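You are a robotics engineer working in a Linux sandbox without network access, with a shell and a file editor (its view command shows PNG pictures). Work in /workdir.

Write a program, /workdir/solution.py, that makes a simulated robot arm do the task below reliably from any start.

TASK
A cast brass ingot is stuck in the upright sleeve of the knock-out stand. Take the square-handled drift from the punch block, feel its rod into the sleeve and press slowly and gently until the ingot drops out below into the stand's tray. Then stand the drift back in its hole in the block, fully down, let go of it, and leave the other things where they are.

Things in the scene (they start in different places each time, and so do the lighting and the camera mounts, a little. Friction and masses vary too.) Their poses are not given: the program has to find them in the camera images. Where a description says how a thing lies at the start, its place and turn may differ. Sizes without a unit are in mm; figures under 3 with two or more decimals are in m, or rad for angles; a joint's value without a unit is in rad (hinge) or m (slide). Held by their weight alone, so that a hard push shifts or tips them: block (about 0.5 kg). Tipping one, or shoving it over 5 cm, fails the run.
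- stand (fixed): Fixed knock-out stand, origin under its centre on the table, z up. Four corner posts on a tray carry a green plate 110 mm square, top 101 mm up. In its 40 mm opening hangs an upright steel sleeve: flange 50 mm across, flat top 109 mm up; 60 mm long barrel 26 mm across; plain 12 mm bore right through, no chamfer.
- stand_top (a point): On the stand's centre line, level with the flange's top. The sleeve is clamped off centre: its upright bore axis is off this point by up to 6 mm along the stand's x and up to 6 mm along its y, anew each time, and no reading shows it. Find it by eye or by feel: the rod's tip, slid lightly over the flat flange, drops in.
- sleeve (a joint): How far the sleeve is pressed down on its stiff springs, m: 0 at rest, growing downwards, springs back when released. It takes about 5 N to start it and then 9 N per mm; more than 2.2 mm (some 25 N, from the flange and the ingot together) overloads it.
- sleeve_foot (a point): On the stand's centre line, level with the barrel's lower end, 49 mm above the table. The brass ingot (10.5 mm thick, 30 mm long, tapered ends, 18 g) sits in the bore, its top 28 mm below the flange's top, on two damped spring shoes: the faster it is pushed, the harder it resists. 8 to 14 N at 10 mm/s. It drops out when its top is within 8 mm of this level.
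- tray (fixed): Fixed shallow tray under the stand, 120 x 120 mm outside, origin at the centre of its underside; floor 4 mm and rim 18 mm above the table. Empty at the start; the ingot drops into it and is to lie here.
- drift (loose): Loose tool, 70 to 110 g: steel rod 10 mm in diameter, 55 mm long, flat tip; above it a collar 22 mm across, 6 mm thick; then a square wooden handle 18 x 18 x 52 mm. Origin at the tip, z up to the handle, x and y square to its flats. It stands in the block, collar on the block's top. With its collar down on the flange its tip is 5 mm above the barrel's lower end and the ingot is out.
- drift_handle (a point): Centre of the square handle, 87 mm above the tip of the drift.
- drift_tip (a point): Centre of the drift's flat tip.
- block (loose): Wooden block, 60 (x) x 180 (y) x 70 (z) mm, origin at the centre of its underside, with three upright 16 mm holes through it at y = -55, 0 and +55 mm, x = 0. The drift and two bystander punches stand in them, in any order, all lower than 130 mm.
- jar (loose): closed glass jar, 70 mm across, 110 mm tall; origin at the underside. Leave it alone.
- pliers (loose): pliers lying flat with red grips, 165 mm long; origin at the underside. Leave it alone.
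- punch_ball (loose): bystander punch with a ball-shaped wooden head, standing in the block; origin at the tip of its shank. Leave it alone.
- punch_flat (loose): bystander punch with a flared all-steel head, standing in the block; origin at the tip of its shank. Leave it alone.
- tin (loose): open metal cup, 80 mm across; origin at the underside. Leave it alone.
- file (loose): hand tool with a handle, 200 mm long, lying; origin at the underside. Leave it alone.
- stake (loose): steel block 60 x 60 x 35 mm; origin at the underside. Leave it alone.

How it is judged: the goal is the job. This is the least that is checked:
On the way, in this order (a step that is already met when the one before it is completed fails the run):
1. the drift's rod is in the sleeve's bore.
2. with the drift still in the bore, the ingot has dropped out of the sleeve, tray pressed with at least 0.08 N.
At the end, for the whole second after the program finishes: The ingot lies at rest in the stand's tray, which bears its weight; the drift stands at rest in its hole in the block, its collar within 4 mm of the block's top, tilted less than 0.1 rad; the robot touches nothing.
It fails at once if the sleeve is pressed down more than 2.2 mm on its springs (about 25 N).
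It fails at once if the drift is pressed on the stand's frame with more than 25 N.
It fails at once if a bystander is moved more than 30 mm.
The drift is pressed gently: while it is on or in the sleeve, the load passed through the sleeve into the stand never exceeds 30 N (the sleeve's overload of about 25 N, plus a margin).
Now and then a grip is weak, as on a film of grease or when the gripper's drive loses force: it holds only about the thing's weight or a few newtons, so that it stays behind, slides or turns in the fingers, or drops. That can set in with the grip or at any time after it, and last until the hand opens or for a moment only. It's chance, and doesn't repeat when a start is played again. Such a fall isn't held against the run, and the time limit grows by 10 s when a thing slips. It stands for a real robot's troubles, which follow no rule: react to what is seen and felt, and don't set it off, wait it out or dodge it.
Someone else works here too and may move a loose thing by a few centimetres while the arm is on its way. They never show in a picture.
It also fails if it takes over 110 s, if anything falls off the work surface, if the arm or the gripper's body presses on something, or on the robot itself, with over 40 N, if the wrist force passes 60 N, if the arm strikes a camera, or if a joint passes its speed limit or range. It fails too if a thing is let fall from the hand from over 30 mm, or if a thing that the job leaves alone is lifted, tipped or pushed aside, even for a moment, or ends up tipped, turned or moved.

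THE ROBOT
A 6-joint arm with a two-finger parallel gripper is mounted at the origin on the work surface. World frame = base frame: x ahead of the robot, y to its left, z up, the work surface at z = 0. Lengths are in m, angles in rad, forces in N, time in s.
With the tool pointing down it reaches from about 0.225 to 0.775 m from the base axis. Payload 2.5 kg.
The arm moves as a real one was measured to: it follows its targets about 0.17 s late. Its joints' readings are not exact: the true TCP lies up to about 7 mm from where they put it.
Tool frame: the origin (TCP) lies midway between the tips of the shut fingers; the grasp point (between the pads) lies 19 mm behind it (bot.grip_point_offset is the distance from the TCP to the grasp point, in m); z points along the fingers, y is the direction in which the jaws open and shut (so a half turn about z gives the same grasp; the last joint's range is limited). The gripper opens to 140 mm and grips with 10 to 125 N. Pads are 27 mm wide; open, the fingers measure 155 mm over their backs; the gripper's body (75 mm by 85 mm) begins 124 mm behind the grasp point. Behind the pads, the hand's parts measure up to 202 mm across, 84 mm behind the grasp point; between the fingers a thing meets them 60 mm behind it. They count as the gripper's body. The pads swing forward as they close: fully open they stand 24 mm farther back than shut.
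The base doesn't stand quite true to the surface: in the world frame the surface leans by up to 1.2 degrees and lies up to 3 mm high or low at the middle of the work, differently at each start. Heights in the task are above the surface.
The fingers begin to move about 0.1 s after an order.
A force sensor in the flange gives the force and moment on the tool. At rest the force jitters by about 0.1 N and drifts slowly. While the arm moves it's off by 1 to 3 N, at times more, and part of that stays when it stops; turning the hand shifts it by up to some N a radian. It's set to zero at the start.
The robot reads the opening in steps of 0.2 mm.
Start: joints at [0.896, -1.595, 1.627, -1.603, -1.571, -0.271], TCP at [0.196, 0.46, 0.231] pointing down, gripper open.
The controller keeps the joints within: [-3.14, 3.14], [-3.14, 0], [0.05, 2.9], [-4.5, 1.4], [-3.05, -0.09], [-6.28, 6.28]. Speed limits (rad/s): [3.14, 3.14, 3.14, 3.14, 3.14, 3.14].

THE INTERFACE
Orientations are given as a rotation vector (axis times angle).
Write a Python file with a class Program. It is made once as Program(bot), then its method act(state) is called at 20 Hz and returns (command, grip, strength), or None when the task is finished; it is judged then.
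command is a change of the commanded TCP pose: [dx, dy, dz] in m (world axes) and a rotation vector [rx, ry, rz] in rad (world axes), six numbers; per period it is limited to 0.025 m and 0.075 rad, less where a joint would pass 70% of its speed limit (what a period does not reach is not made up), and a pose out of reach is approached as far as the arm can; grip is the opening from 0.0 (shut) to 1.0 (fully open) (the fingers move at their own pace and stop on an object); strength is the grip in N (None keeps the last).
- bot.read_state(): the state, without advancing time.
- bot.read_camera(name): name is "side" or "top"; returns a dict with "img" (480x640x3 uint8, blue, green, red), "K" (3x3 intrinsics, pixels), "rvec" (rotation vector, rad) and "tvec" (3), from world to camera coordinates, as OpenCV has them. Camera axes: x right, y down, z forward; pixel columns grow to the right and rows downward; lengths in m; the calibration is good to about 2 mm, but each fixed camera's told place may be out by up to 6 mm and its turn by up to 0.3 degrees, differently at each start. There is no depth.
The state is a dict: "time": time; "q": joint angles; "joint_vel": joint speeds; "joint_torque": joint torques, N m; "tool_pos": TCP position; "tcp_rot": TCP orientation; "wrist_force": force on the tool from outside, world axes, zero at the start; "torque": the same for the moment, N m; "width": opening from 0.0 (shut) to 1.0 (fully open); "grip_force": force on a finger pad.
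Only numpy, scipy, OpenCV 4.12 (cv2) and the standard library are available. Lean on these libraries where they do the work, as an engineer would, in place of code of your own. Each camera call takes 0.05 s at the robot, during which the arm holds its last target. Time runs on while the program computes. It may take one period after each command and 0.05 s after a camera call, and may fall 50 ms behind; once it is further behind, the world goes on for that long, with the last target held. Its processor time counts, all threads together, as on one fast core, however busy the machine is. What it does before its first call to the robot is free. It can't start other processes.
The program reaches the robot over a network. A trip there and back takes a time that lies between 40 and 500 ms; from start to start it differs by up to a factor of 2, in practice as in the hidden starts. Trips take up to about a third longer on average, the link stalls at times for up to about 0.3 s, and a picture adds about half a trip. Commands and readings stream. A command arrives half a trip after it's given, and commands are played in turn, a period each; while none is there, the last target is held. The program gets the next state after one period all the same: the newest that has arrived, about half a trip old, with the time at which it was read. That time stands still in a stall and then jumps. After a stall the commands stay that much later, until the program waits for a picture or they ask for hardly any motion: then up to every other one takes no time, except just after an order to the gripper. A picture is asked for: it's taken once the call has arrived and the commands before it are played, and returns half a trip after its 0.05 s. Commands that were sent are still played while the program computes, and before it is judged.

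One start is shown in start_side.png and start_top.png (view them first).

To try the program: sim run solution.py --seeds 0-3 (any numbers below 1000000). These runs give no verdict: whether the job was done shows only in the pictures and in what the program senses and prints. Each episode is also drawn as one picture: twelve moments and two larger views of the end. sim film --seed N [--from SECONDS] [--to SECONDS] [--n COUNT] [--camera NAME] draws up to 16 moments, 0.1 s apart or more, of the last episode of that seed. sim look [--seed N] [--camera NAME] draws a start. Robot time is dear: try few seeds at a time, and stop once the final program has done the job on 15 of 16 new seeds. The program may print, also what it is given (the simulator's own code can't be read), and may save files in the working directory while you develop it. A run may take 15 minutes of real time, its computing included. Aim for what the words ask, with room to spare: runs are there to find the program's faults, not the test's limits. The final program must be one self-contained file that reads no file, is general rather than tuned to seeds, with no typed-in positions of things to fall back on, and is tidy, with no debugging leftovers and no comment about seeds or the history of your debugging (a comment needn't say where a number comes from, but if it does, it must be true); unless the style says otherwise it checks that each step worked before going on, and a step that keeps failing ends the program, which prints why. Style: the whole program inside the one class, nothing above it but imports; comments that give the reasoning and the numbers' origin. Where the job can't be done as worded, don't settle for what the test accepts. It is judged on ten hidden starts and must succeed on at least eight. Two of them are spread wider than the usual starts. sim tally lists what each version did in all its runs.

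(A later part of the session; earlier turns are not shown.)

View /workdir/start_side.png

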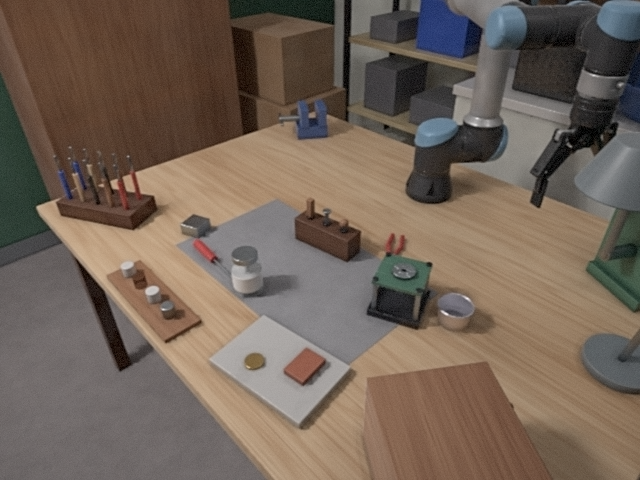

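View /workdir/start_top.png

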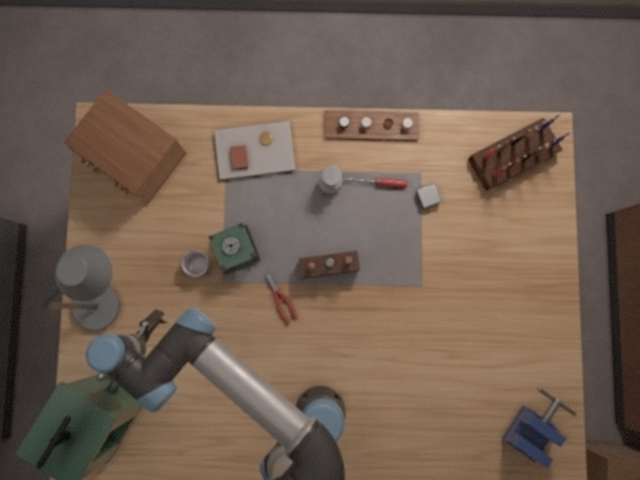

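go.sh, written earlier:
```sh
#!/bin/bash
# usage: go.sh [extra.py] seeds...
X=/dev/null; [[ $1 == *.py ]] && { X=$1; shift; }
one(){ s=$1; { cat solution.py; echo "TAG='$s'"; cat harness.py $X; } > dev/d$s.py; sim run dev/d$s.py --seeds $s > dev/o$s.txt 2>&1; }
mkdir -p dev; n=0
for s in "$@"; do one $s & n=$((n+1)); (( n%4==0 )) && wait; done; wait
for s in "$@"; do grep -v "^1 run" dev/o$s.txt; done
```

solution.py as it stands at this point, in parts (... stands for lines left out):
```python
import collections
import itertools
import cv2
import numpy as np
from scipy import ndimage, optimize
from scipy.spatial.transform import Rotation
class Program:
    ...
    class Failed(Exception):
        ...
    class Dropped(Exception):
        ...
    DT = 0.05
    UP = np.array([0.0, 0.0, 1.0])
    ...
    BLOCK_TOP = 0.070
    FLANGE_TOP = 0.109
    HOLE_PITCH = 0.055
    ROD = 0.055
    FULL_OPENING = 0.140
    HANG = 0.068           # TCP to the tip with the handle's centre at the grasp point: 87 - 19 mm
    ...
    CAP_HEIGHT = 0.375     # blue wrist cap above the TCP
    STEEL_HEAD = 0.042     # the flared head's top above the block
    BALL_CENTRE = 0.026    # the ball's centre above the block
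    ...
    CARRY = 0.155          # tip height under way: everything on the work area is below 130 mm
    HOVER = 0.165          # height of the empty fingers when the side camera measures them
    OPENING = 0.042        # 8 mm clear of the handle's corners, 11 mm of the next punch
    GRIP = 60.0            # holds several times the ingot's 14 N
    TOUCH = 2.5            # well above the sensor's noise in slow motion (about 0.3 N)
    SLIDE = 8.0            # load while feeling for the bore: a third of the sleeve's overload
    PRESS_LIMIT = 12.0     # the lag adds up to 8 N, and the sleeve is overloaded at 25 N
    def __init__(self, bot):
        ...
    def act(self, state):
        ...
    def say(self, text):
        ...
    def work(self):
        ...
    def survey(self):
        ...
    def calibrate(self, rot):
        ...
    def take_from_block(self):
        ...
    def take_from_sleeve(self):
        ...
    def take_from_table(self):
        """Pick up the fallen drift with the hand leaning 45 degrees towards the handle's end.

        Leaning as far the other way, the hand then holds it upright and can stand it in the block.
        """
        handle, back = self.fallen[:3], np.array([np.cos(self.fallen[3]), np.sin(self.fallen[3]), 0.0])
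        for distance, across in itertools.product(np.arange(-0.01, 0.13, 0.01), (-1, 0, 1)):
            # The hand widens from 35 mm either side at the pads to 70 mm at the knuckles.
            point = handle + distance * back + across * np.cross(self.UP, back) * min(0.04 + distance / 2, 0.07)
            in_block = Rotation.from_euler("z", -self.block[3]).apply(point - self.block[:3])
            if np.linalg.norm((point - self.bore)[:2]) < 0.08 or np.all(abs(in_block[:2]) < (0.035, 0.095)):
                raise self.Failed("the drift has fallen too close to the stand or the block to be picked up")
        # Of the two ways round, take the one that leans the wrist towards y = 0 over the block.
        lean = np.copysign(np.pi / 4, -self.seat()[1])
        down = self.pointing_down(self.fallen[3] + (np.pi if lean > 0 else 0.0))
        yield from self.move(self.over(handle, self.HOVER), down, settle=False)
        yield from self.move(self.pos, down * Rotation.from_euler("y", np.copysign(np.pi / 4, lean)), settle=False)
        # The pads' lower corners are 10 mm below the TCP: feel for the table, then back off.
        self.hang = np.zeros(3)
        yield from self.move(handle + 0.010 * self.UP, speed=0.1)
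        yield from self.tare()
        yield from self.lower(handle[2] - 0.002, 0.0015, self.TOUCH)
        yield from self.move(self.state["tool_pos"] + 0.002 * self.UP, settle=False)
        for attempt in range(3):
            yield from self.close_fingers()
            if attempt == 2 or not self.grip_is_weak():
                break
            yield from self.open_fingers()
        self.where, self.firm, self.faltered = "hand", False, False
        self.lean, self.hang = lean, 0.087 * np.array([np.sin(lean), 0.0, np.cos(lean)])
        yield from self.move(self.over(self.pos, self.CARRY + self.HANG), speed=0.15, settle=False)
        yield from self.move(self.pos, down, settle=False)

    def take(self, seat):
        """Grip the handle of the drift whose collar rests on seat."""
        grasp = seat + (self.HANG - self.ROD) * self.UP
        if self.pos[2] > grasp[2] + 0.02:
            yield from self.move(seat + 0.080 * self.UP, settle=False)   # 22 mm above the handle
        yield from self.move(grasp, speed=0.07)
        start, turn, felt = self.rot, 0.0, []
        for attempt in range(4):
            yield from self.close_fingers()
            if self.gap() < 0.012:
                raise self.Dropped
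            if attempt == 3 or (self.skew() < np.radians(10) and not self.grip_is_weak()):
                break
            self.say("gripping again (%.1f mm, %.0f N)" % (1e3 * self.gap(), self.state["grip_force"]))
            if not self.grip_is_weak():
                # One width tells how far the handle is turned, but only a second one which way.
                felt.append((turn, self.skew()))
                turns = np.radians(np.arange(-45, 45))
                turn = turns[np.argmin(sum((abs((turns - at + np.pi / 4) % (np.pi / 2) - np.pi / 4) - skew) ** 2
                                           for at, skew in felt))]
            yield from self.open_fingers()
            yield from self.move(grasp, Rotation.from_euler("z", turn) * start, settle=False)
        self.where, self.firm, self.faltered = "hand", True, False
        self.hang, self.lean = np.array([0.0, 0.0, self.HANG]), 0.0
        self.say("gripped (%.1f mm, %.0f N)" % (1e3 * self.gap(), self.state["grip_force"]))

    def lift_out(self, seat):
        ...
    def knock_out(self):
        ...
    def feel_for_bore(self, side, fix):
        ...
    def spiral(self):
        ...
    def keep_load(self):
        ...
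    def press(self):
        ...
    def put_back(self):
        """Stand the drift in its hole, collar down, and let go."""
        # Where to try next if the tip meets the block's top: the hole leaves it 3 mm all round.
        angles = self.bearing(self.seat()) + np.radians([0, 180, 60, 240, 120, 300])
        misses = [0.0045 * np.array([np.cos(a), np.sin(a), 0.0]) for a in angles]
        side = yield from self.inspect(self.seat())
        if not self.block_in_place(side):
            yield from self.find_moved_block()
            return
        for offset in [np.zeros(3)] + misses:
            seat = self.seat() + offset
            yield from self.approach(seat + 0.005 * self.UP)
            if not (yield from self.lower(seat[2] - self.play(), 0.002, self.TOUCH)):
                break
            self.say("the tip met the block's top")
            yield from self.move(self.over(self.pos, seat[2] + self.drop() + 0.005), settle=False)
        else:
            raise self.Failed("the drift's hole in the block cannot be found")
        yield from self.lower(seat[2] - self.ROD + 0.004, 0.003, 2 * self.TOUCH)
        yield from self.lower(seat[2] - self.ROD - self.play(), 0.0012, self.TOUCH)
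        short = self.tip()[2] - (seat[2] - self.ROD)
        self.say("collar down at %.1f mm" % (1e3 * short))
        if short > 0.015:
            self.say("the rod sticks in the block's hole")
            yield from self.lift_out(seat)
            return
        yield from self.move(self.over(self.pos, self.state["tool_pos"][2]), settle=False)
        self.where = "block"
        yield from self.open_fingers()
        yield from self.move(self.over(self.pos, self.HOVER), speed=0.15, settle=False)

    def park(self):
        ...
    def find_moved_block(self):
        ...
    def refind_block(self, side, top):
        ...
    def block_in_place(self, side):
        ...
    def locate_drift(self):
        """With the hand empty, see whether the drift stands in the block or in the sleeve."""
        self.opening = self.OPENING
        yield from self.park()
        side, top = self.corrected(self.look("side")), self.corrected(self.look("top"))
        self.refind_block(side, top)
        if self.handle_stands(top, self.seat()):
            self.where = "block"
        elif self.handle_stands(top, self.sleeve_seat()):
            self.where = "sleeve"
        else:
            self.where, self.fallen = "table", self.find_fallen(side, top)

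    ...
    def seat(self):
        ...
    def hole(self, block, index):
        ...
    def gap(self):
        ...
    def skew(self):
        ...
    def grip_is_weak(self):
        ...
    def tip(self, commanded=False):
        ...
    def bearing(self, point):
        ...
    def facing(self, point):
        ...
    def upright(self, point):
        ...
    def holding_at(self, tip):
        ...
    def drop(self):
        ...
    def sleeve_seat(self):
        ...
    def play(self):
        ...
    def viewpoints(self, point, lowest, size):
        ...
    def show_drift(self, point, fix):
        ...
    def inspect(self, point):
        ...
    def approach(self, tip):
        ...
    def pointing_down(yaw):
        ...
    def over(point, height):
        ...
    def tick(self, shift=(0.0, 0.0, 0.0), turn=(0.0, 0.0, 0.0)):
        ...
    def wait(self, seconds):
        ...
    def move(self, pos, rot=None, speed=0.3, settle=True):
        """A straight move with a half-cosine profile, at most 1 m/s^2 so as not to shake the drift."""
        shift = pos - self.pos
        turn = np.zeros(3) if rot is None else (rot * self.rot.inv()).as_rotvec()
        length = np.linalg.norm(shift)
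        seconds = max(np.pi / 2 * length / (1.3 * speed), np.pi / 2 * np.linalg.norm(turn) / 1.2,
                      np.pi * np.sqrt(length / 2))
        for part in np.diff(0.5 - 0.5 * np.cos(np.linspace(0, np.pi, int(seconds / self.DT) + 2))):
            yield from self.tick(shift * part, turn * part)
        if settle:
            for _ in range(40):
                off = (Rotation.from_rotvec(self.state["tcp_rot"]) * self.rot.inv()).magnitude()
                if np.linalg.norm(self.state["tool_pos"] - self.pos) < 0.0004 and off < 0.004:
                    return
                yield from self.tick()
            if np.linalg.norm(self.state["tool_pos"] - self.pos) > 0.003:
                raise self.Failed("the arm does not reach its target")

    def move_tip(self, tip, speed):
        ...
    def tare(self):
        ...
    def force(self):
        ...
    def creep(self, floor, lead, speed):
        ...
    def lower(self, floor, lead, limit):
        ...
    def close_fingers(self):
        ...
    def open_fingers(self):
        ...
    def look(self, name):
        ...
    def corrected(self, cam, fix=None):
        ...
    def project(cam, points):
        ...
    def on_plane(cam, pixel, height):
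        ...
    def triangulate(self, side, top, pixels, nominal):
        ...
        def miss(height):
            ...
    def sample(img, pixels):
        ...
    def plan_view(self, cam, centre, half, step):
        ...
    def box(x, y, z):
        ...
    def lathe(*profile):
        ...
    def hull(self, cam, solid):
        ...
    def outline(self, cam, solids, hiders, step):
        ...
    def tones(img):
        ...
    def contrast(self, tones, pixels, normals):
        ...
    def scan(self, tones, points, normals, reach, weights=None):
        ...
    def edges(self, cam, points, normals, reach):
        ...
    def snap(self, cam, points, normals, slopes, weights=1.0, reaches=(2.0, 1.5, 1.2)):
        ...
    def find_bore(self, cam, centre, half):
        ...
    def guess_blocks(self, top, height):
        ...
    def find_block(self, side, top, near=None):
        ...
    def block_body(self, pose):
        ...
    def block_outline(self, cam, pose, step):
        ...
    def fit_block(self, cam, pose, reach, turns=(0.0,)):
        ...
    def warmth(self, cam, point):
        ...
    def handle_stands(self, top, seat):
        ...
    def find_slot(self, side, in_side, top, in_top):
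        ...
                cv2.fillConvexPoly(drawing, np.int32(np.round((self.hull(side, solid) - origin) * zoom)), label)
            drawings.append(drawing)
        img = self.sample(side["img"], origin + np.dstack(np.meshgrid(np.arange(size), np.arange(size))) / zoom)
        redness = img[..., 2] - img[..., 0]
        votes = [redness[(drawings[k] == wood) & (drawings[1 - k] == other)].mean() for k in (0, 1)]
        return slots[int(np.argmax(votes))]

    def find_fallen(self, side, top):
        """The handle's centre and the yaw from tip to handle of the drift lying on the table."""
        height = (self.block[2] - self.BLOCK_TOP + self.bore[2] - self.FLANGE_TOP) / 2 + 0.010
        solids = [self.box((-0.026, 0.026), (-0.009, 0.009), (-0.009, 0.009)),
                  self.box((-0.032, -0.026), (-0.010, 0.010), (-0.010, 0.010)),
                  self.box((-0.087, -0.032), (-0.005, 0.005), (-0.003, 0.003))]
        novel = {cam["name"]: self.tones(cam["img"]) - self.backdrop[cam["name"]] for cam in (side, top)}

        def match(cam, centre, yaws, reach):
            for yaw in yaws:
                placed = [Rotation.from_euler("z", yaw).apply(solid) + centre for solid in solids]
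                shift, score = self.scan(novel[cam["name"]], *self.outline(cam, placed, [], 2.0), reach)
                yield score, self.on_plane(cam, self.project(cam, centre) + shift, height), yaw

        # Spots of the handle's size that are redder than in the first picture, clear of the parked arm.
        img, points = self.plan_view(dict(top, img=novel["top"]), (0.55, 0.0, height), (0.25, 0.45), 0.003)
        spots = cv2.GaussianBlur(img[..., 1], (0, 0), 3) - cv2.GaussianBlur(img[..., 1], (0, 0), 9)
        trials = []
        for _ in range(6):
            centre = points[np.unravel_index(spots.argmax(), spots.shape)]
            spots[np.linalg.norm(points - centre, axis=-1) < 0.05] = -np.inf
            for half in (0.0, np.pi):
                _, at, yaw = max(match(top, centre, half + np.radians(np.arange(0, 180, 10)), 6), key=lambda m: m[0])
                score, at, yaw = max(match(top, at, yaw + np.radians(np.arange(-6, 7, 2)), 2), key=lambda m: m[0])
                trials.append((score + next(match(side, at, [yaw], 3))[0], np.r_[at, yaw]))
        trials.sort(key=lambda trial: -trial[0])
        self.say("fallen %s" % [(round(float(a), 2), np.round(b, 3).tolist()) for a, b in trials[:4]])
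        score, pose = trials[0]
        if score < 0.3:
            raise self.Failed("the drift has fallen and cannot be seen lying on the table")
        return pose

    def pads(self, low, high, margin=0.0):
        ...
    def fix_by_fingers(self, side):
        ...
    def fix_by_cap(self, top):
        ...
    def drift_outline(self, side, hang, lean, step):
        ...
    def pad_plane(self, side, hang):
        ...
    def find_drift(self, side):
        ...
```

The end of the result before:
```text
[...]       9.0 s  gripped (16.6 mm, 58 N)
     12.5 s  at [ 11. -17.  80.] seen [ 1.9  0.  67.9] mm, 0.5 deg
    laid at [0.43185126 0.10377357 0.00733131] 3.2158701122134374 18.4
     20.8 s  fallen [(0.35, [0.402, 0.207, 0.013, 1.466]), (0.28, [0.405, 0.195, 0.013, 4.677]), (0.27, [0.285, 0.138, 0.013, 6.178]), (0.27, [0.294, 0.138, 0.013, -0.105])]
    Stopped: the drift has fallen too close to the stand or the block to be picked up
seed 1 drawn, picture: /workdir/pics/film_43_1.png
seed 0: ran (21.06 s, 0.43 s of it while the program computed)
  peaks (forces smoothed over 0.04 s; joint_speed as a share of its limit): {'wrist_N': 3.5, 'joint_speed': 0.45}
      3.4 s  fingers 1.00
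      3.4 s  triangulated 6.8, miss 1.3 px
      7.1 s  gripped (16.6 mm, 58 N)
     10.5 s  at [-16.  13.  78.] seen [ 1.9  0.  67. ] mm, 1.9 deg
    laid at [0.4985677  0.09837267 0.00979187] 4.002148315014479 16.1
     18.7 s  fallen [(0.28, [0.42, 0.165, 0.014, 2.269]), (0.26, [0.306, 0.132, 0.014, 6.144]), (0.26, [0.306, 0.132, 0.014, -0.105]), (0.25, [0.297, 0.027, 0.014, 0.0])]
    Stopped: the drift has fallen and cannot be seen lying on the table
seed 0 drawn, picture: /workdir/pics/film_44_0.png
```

```bash
cd /workdir; cat > fl.py <<'E'
import pickle,sys,numpy as np,cv2
rows=[]
for sd in sys.argv[1:]:
  log,pics=pickle.load(open(f'caps/last_{sd}.pk','rb'))
  K=[k for k in pics if k['where']=='lost'][:2]
  rows.append(np.hstack([cv2.resize(k['cam']['img'][b:b+200,a:a+300],None,fx=3,fy=3,interpolation=cv2.INTER_CUBIC) for k,(a,b) in zip(K,((220,160),(160,160)))]))
cv2.imwrite('pics/z0.png',np.vstack(rows))
E
python3 fl.py 0 1; cp caps/last_0.pk caps/last_f0.pk;cp caps/last_1.pk caps/last_f1.pk
```

View /workdir/pics/z0.png

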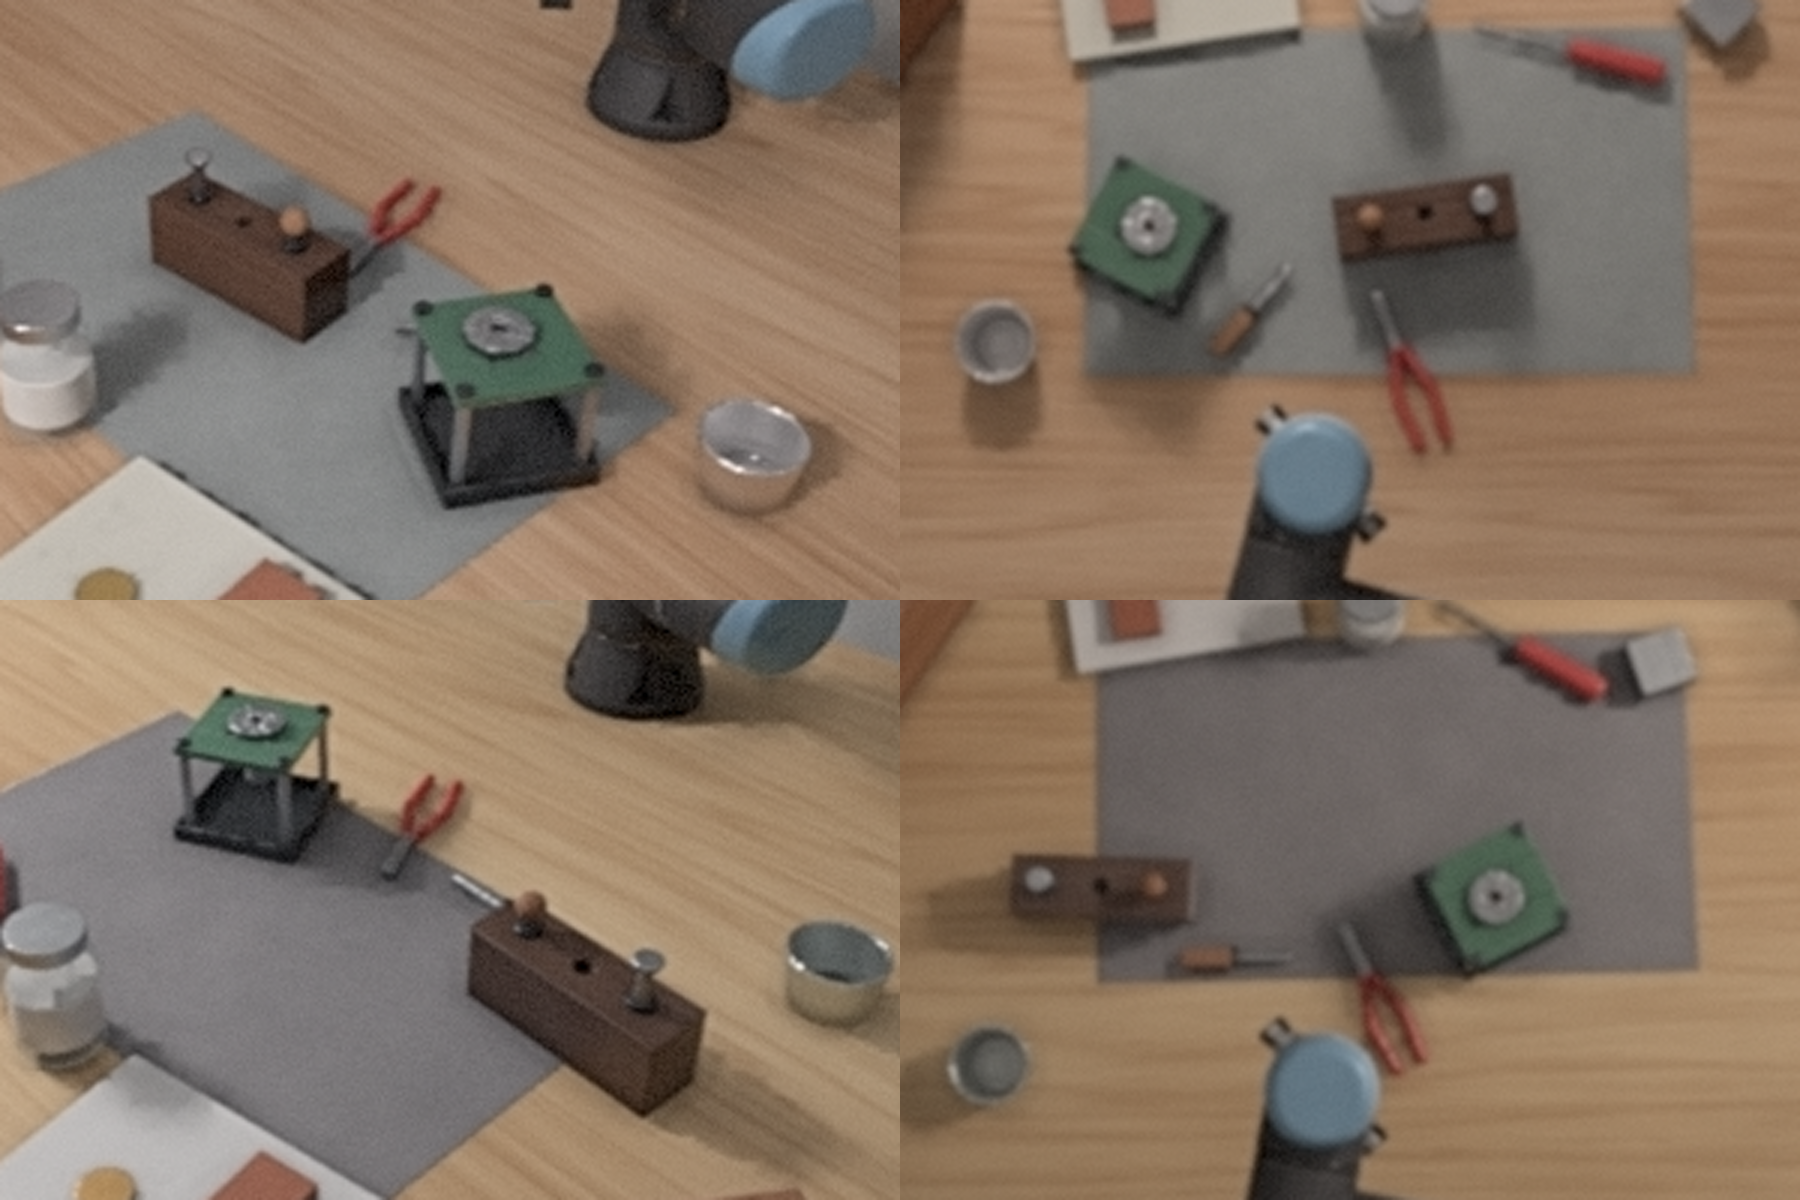

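```bash
cd /workdir; python3 - <<'E'
s=open('solution.py').read()
def sub(a,b,new):
    global s
    i=s.index(a);j=s.index(b,i);s=s[:i]+new+s[j:]
def rep(a,b):
    global s
    assert a in s,a
    s=s.replace(a,b)
rep("self.find_fallen(side, top)","self.find_fallen(top)");rep("def find_fallen(self, side, top)","def find_fallen(self, top)")
sub('        novel = {cam["name"]',"    def pads(",'''        novel = self.tones(top["img"]) - self.backdrop["top"]

        def best_match(centre, yaws, reach):
            matches = []
            for yaw in yaws:
                placed = [Rotation.from_euler("z", yaw).apply(solid) + centre for solid in solids]
                shift, score = self.scan(novel, *self.outline(top, placed, [], 2.0), reach)
                matches.append((score, self.on_plane(top, self.project(top, centre) + shift, height), yaw))
            return max(matches, key=lambda match: match[0])

        # Spots of the handle's size that are redder than in the first picture, beyond the parked arm.
        img, points = self.plan_view(dict(top, img=novel), (0.54, 0.0, height), (0.22, 0.45), 0.003)
        spots = cv2.GaussianBlur(img[..., 1], (0, 0), 3) - cv2.GaussianBlur(img[..., 1], (0, 0), 9)
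        wrist = self.on_plane(top, self.project(top, self.pos + self.CAP_HEIGHT * self.UP), height)
        spots[np.linalg.norm(points - wrist, axis=-1) < 0.095] = -np.inf
        trials = []
        for _ in range(5):
            centre = points[np.unravel_index(spots.argmax(), spots.shape)]
            spots[np.linalg.norm(points - centre, axis=-1) < 0.05] = -np.inf
            _, centre, yaw = best_match(centre, np.radians(np.arange(0, 360, 10)), 5)
            score, centre, yaw = best_match(centre, yaw + np.radians(np.arange(-6, 7, 2)), 2)
            self.say("fallen %.2f %s %.2f warmth %.2f" % (score, np.round(centre, 3), yaw, self.warmth(top, centre)[0]))
            if score > 0.15 and 0.35 < self.warmth(top, centre)[0] < 0.7:
                trials.append((score, np.r_[centre, yaw]))
        if not trials:
            raise self.Failed("the drift has fallen and cannot be seen lying on the table")
        return max(trials, key=lambda trial: trial[0])[1]

''')
sub("        handle, back = self.fallen[:3]","        # Of the two ways",'''        handle = self.fallen[:3]
        if not self.room_to_pick_up():
            raise self.Failed("the drift has fallen too close to the stand or the block to be picked up")
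        self.opening = 0.034
''')
rep('''    def take(self, seat):''','''    def room_to_pick_up(self):
        """Whether the underside of the leaning hand clears the stand, the block and its punches."""
        behind = np.arange(0.0, 0.2, 0.005)
        # Half the hand's width and thickness at the pads, the knuckles and the body, from pictures.
        width = np.interp(behind, (0.0, 0.06, 0.12, 0.145), (0.026, 0.032, 0.068, 0.045))
        under = np.interp(behind, (0.0, 0.06, 0.12, 0.145), (0.014, 0.016, 0.020, 0.040))
        points = np.vstack([np.c_[(behind + under) / np.sqrt(2), side * width, (behind - under) / np.sqrt(2)]
                            for side in (-1, -0.5, 0, 0.5, 1)])
        points = Rotation.from_euler("z", self.fallen[3]).apply(points) + self.fallen[:3]
        x, y, z = Rotation.from_euler("z", -self.block[3]).apply(points - self.block[:3]).T
        on_block = (abs(y) < 0.093) & (((abs(x) < 0.033) & (z < 0.005)) | ((abs(x) < 0.018) & (z < 0.05)))
        on_stand = (np.hypot(*(points - self.bore).T[:2]) < 0.08) & (points[:, 2] < self.bore[2] + 0.005)
        return not np.any(on_block | on_stand)

    def take(self, seat):''')
open('solution.py','w').write(s)
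E
./go.sh x_lay.py 0 3 9 10 | grep -v "drift score\|printed\|warmth.*light\|refined"
```

```text
seed 0: ran (112.01 s, 0.52 s of it while the program computed)
  peaks (forces smoothed over 0.04 s; joint_speed as a share of its limit): {'wrist_N': 13.78, 'joint_speed': 0.45}
      3.3 s  fingers 1.00
      3.3 s  triangulated 6.7, miss 1.3 px
      7.1 s  gripped (16.6 mm, 58 N)
     10.5 s  at [-16.  13.  78.] seen [ 1.5  0.  67.4] mm, 1.6 deg
    laid at [0.49829605 0.09808741 0.0092646 ] 4.002148315014479 16.0417
     18.6 s  fallen 0.23 [0.419 0.165 0.014] 2.23 warmth 0.53
     18.6 s  fallen 0.18 [0.35  0.108 0.014] 1.26 warmth 0.41
     18.6 s  fallen 0.17 [0.35  0.054 0.014] 4.96 warmth 0.46
     18.6 s  fallen 0.10 [ 0.368 -0.003  0.014] 5.93 warmth 0.89
     18.6 s  fallen 0.23 [0.32  0.132 0.014] -0.07 warmth 0.28
     38.3 s  at [-31.  25.  78.] seen [64.9  0.  63.8] mm, 46.8 deg
     41.8 s  the tip met the block's top
     52.8 s  collar down at 2.8 mm
     59.1 s  gripping again (22.1 mm, 58 N)
     62.5 s  gripping again (17.8 mm, 6 N)
     64.1 s  gripped (16.4 mm, 58 N)
     68.4 s  at [-31.  25.  78.] seen [ 2.1  0.  67.3] mm, 2.2 deg
     70.3 s  at [ 0.  0. 61.] seen [-0.9  0.  66.7] mm, 1.0 deg
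     70.3 s  triangulated 10.2, miss 0.5 px
     78.2 s  the rod is in the bore
     89.2 s  collar on the flange at a depth of 53.1 mm
     92.7 s  at [-31.  25.  77.] seen [ 2.5  0.  68.1] mm, 2.4 deg
    106.2 s  collar down at -0.3 mm
    109.8 s  done: the ingot is out and the drift stands in its hole
seed 0 drawn, picture: /workdir/pics/film_45_0.png
seed 3: ran (110.09 s, 0.53 s of it while the program computed)
  peaks (forces smoothed over 0.04 s; joint_speed as a share of its limit): {'wrist_N': 13.44, 'joint_speed': 0.44}
      2.5 s  fingers 1.00
      2.5 s  triangulated 1.1, miss 1.2 px
      6.1 s  gripped (16.6 mm, 59 N)
      9.6 s  at [ 12. -16.  84.] seen [ 6.3  0.  66.1] mm, 2.1 deg
    laid at [0.44238302 0.04557866 0.00499016] 0.5381495885689892 15.2917
     17.7 s  fallen 0.22 [ 0.512 -0.     0.011] 5.97 warmth 0.44
     17.7 s  fallen 0.20 [ 0.37  -0.012  0.011] 0.45 warmth 0.96
     17.7 s  fallen 0.19 [0.374 0.008 0.011] 0.87 warmth 0.41
     17.7 s  fallen 0.19 [ 0.334 -0.06   0.011] 6.00 warmth 0.49
     17.7 s  fallen 0.22 [0.323 0.072 0.011] 0.45 warmth 0.35
     36.6 s  at [ 12. -16.  82.] seen [-54.3   0.   57.7] mm, -44.8 deg
     49.2 s  collar down at 0.4 mm
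     55.4 s  gripping again (22.2 mm, 58 N)
     57.8 s  gripped (16.6 mm, 59 N)
     62.1 s  at [ 12. -16.  82.] seen [ 1.   0.  67.9] mm, 0.9 deg
     64.4 s  at [ 0.  0. 46.] seen [ 3.6  0.  66.2] mm, 1.3 deg
     64.4 s  triangulated -1.1, miss 1.2 px
     68.6 s  touched the flange 1.6 mm from the expected height
     69.2 s  bore seen [1.5 2.1] mm away
     77.4 s  dropped in [-1.9  0.1] mm from where it was seen
     77.4 s  the rod is in the bore
     87.6 s  collar on the flange at a depth of 54.2 mm
     91.4 s  at [ 12. -16.  82.] seen [ 1.3  0.  68. ] mm, 1.4 deg
    104.5 s  collar down at 0.3 mm
    108.0 s  done: the ingot is out and the drift stands in its hole
seed 3 drawn, picture: /workdir/pics/film_48_3.png
seed 9: ran (68.57 s, 0.9 s of it while the program computed)
  peaks (forces smoothed over 0.04 s; joint_speed as a share of its limit): {'wrist_N': 17.33, 'joint_speed': 0.44}
      3.0 s  fingers 1.00
      3.0 s  triangulated 5.1, miss 0.1 px
      6.9 s  gripping again (21.0 mm, 58 N)
      9.1 s  gripped (16.6 mm, 58 N)
     12.3 s  at [-41.  43.  95.] seen [-0.4  0.  67.9] mm, 0.4 deg
    laid at [0.45799592 0.03760465 0.00715912] 5.467937011969567 17.9417
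     20.4 s  fallen 0.21 [ 0.413 -0.021  0.013] 3.84 warmth 0.54
     20.4 s  fallen 0.22 [0.344 0.033 0.013] 1.47 warmth 0.72
     20.4 s  fallen 0.15 [0.509 0.126 0.013] 5.93 warmth 0.54
     20.4 s  fallen 0.24 [0.313 0.06  0.013] 0.31 warmth 0.45
     20.4 s  fallen 0.20 [ 0.335 -0.044  0.013] 4.64 warmth 0.30
     38.8 s  the drift is not in the fingers
     43.1 s  fallen 0.21 [ 0.416 -0.018  0.013] 3.84 warmth 0.53
     43.1 s  fallen 0.21 [0.347 0.07  0.013] 1.15 warmth 0.45
     43.1 s  fallen 0.15 [0.509 0.126 0.013] 6.04 warmth 0.53
     43.1 s  fallen 0.19 [0.338 0.016 0.013] 0.35 warmth 0.48
     43.1 s  fallen 0.25 [0.31  0.105 0.013] -0.03 warmth 0.38
     61.6 s  the drift is not in the fingers
     66.2 s  fallen 0.21 [ 0.413 -0.021  0.013] 3.84 warmth 0.53
     66.2 s  fallen 0.15 [0.509 0.126 0.013] 5.93 warmth 0.52
     66.2 s  fallen 0.20 [0.332 0.139 0.013] 5.97 warmth 0.29
     66.2 s  fallen 0.08 [0.461 0.218 0.013] 1.88 warmth 0.57
     66.2 s  fallen 0.13 [0.477 0.141 0.013] 2.69 warmth 0.54
    Stopped: the drift has fallen too close to the stand or the block to be picked up
seed 9 drawn, picture: /workdir/pics/film_47_9.png
seed 10: ran (49.38 s, 0.38 s of it while the program computed)
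  peaks (forces smoothed over 0.04 s; joint_speed as a share of its limit): {'wrist_N': 25.99, 'joint_speed': 0.48}
      3.9 s  fingers 1.00
      3.9 s  triangulated 6.1, miss 1.4 px
      7.6 s  gripped (16.4 mm, 58 N)
     11.0 s  at [ 34. -21.  79.] seen [-1.2  0.  69.6] mm, 1.2 deg
    laid at [ 0.515447   -0.04591229  0.00651346] 6.006735895579343 16.6833
     19.2 s  fallen 0.23 [ 0.494 -0.111  0.012] 4.43 warmth 0.46
     19.2 s  fallen 0.24 [ 0.328 -0.015  0.012] 1.50 warmth 0.36
     19.2 s  fallen 0.20 [0.332 0.002 0.012] 0.24 warmth 0.27
     19.2 s  fallen 0.16 [ 0.334 -0.06   0.012] 0.94 warmth 0.36
     19.2 s  fallen 0.10 [ 0.485 -0.313  0.012] 3.67 warmth 0.49
    Stopped: the arm does not follow its commands
seed 10 drawn, picture: /workdir/pics/film_46_10.png
```

```bash
cd /workdir; for s in 0 3 9 10; do cp caps/last_$s.pk caps/last_f$s.pk; done; python3 - <<'E'
s=open('solution.py').read()
def sub(a,b,new):
    global s
    i=s.index(a);j=s.index(b,i);s=s[:i]+new+s[j:]
def rep(a,b):
    global s
    assert a in s,a
    s=s.replace(a,b)
sub("        # Spots of the handle's size","    def pads(",'''        # Spots of the handle's size that are redder than in the first picture, reddest first.
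        img, points = self.plan_view(dict(top, img=novel), (0.54, 0.0, height), (0.22, 0.45), 0.003)
        spots = cv2.GaussianBlur(img[..., 1], (0, 0), 3) - cv2.GaussianBlur(img[..., 1], (0, 0), 9)
        # Strong changes over 40 mm wide are the arm, now or then.
        arm = ndimage.binary_opening(np.linalg.norm(img, axis=-1) > 0.45, np.ones((13, 13)), border_value=1)
        spots[ndimage.binary_dilation(arm, iterations=12)] = -np.inf
        for _ in range(4):
            centre = points[np.unravel_index(spots.argmax(), spots.shape)]
            spots[np.linalg.norm(points - centre, axis=-1) < 0.05] = -np.inf
            _, centre, yaw = best_match(centre, np.radians(np.arange(0, 360, 10)), 5)
            score, centre, yaw = best_match(centre, yaw + np.radians(np.arange(-6, 7, 2)), 2)
            self.say("fallen %.2f %s %.2f warmth %.2f" % (score, np.round(centre, 3), yaw, self.warmth(top, centre)[0]))
            if score > 0.17 and 0.35 < self.warmth(top, centre)[0] < 0.65:
                return np.r_[centre, yaw]
        raise self.Failed("the drift has fallen and cannot be seen lying on the table")

''')
sub("        down = self.pointing_down(self.fallen[3]","        # The pads' lower",'''        rot = self.pointing_down(self.fallen[3] + (np.pi if lean > 0 else 0.0)) * Rotation.from_euler("y", lean)
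        yield from self.move(self.over(handle, self.CARRY + self.HANG), rot, settle=False)
''')
rep("        yield from self.move(self.pos, down, settle=False)\n","")
rep("np.linalg.norm(turn) / 1.2,","np.linalg.norm(turn) / 1.4,")
rep("yield from self.move(handle + 0.010 * self.UP, speed=0.1)","yield from self.move(handle + 0.008 * self.UP, speed=0.15)")
rep("self.ROD + 0.004, 0.003, 2 * self.TOUCH)","self.ROD + 0.003, 0.0035, 2 * self.TOUCH)")
open('solution.py','w').write(s)
E
cat > t7.py <<'E'
import pickle,sys,numpy as np
from solution import Program
for sd in sys.argv[1:]:
  log,pics=pickle.load(open(f'caps/last_{sd}.pk','rb'))
  for k in [k for k in pics if k['where']=='lost' and k['cam']['name']=='top']:
    p=Program(None);p.state=k['state'];p.fix=k['fix'];p.block=k['block'];p.bore=k['bore'];p.backdrop={'top':p.tones(np.float32(pics[1]['cam']['img']))}
    p.fallen=p.find_fallen(p.corrected(dict(k['cam'],img=np.float32(k['cam']['img']))));print(sd,p.fallen,p.room_to_pick_up())
E
python3 t7.py f0 f1 f3 f9 f10; ./go.sh x_lay.py 9 10 | grep -v "drift score\|printed\|warmth.*light\|refined"
```

```text
 18.6 s  fallen 0.23 [0.419 0.165 0.014] 2.23 warmth 0.53
f0 [0.41898848 0.16503263 0.0136323  2.23402144] True
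 20.8 s  fallen 0.21 [0.404 0.204 0.013] 1.43 warmth 0.52
f1 [0.40412322 0.20403243 0.01266565 1.43116999] False
 17.7 s  fallen 0.22 [ 0.512 -0.     0.011] 5.97 warmth 0.44
f3 [ 5.11881564e-01 -5.51773358e-05  1.14950800e-02  5.96902604e+00] True
 20.4 s  fallen 0.21 [ 0.413 -0.021  0.013] 3.84 warmth 0.54
f9 [ 0.41291851 -0.02107436  0.01257956  3.83972435] False
 43.1 s  fallen 0.21 [ 0.416 -0.018  0.013] 3.84 warmth 0.53
f9 [ 0.41607195 -0.0180982   0.01257956  3.83972435] False
 66.2 s  fallen 0.21 [ 0.413 -0.021  0.013] 3.84 warmth 0.53
f9 [ 0.41291851 -0.02107436  0.01257956  3.83972435] False
 19.2 s  fallen 0.23 [ 0.494 -0.111  0.012] 4.43 warmth 0.46
f10 [ 0.49405449 -0.11124484  0.01225673  4.4331363 ] False
seed 9: ran (22.78 s, 0.32 s of it while the program computed)
  peaks (forces smoothed over 0.04 s; joint_speed as a share of its limit): {'wrist_N': 3.4, 'joint_speed': 0.4}
      3.0 s  fingers 1.00
      3.0 s  triangulated 5.1, miss 0.1 px
      6.9 s  gripping again (21.0 mm, 58 N)
      9.1 s  gripped (16.6 mm, 58 N)
     12.3 s  at [-41.  43.  95.] seen [-0.3  0.  68. ] mm, 0.4 deg
    laid at [0.45797923 0.03759039 0.00712566] 5.467937011969567 17.9417
     20.4 s  fallen 0.21 [ 0.413 -0.021  0.013] 3.84 warmth 0.55
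    Stopped: the drift has fallen too close to the stand or the block to be picked up
seed 9 drawn, picture: /workdir/pics/film_50_9.png
seed 10: ran (21.05 s, 0.33 s of it while the program computed)
  peaks (forces smoothed over 0.04 s; joint_speed as a share of its limit): {'wrist_N': 2.04, 'joint_speed': 0.48}
      3.8 s  fingers 1.00
      3.8 s  triangulated 6.2, miss 1.4 px
      7.5 s  gripped (16.4 mm, 58 N)
     10.7 s  at [ 34. -21.  79.] seen [-1.5  0.  69.7] mm, 0.5 deg
    laid at [ 0.5153876  -0.04602077  0.00648844] 6.006735895579343 16.45
     19.0 s  fallen 0.23 [ 0.481 -0.105  0.012] 4.22 warmth 0.23
     19.0 s  fallen 0.13 [ 0.533 -0.29   0.012] -0.10 warmth 0.38
     19.0 s  fallen 0.17 [ 0.352 -0.003  0.012] 0.10 warmth 0.76
     19.0 s  fallen 0.11 [ 0.59  -0.258  0.012] 0.45 warmth 0.06
    Stopped: the drift has fallen and cannot be seen lying on the table
seed 10 drawn, picture: /workdir/pics/film_49_10.png
```

```bash
cd /workdir; cp caps/last_10.pk caps/last_g10.pk; python3 fl.py g10 f10; sed -i 's/np.radians(np.arange(0, 360, 10)), 5)/np.radians(np.arange(0, 360, 10)), 3)/' solution.py; python3 t7.py f0 f1 f3 f9 f10 g10
```

View /workdir/pics/z0.png

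```text
 18.6 s  fallen 0.23 [0.419 0.165 0.014] 2.23 warmth 0.53
f0 [0.41898848 0.16503263 0.0136323  2.23402144] True
 20.8 s  fallen 0.21 [0.404 0.204 0.013] 1.43 warmth 0.52
f1 [0.40412322 0.20403243 0.01266565 1.43116999] False
 17.7 s  fallen 0.22 [ 0.512 -0.     0.011] 5.97 warmth 0.44
f3 [ 5.11881564e-01 -5.51773358e-05  1.14950800e-02  5.96902604e+00] True
 20.4 s  fallen 0.21 [ 0.413 -0.021  0.013] 3.84 warmth 0.54
f9 [ 0.41291851 -0.02107436  0.01257956  3.83972435] False
 43.1 s  fallen 0.21 [ 0.416 -0.018  0.013] 3.84 warmth 0.53
f9 [ 0.41607195 -0.0180982   0.01257956  3.83972435] False
 66.2 s  fallen 0.21 [ 0.413 -0.021  0.013] 3.84 warmth 0.53
f9 [ 0.41291851 -0.02107436  0.01257956  3.83972435] False
 19.2 s  fallen 0.23 [ 0.494 -0.111  0.012] 4.43 warmth 0.46
f10 [ 0.49405449 -0.11124484  0.01225673  4.4331363 ] False
 19.0 s  fallen 0.23 [ 0.494 -0.111  0.012] 4.43 warmth 0.46
g10 [ 0.49405445 -0.11124489  0.01224422  4.4331363 ] False
```

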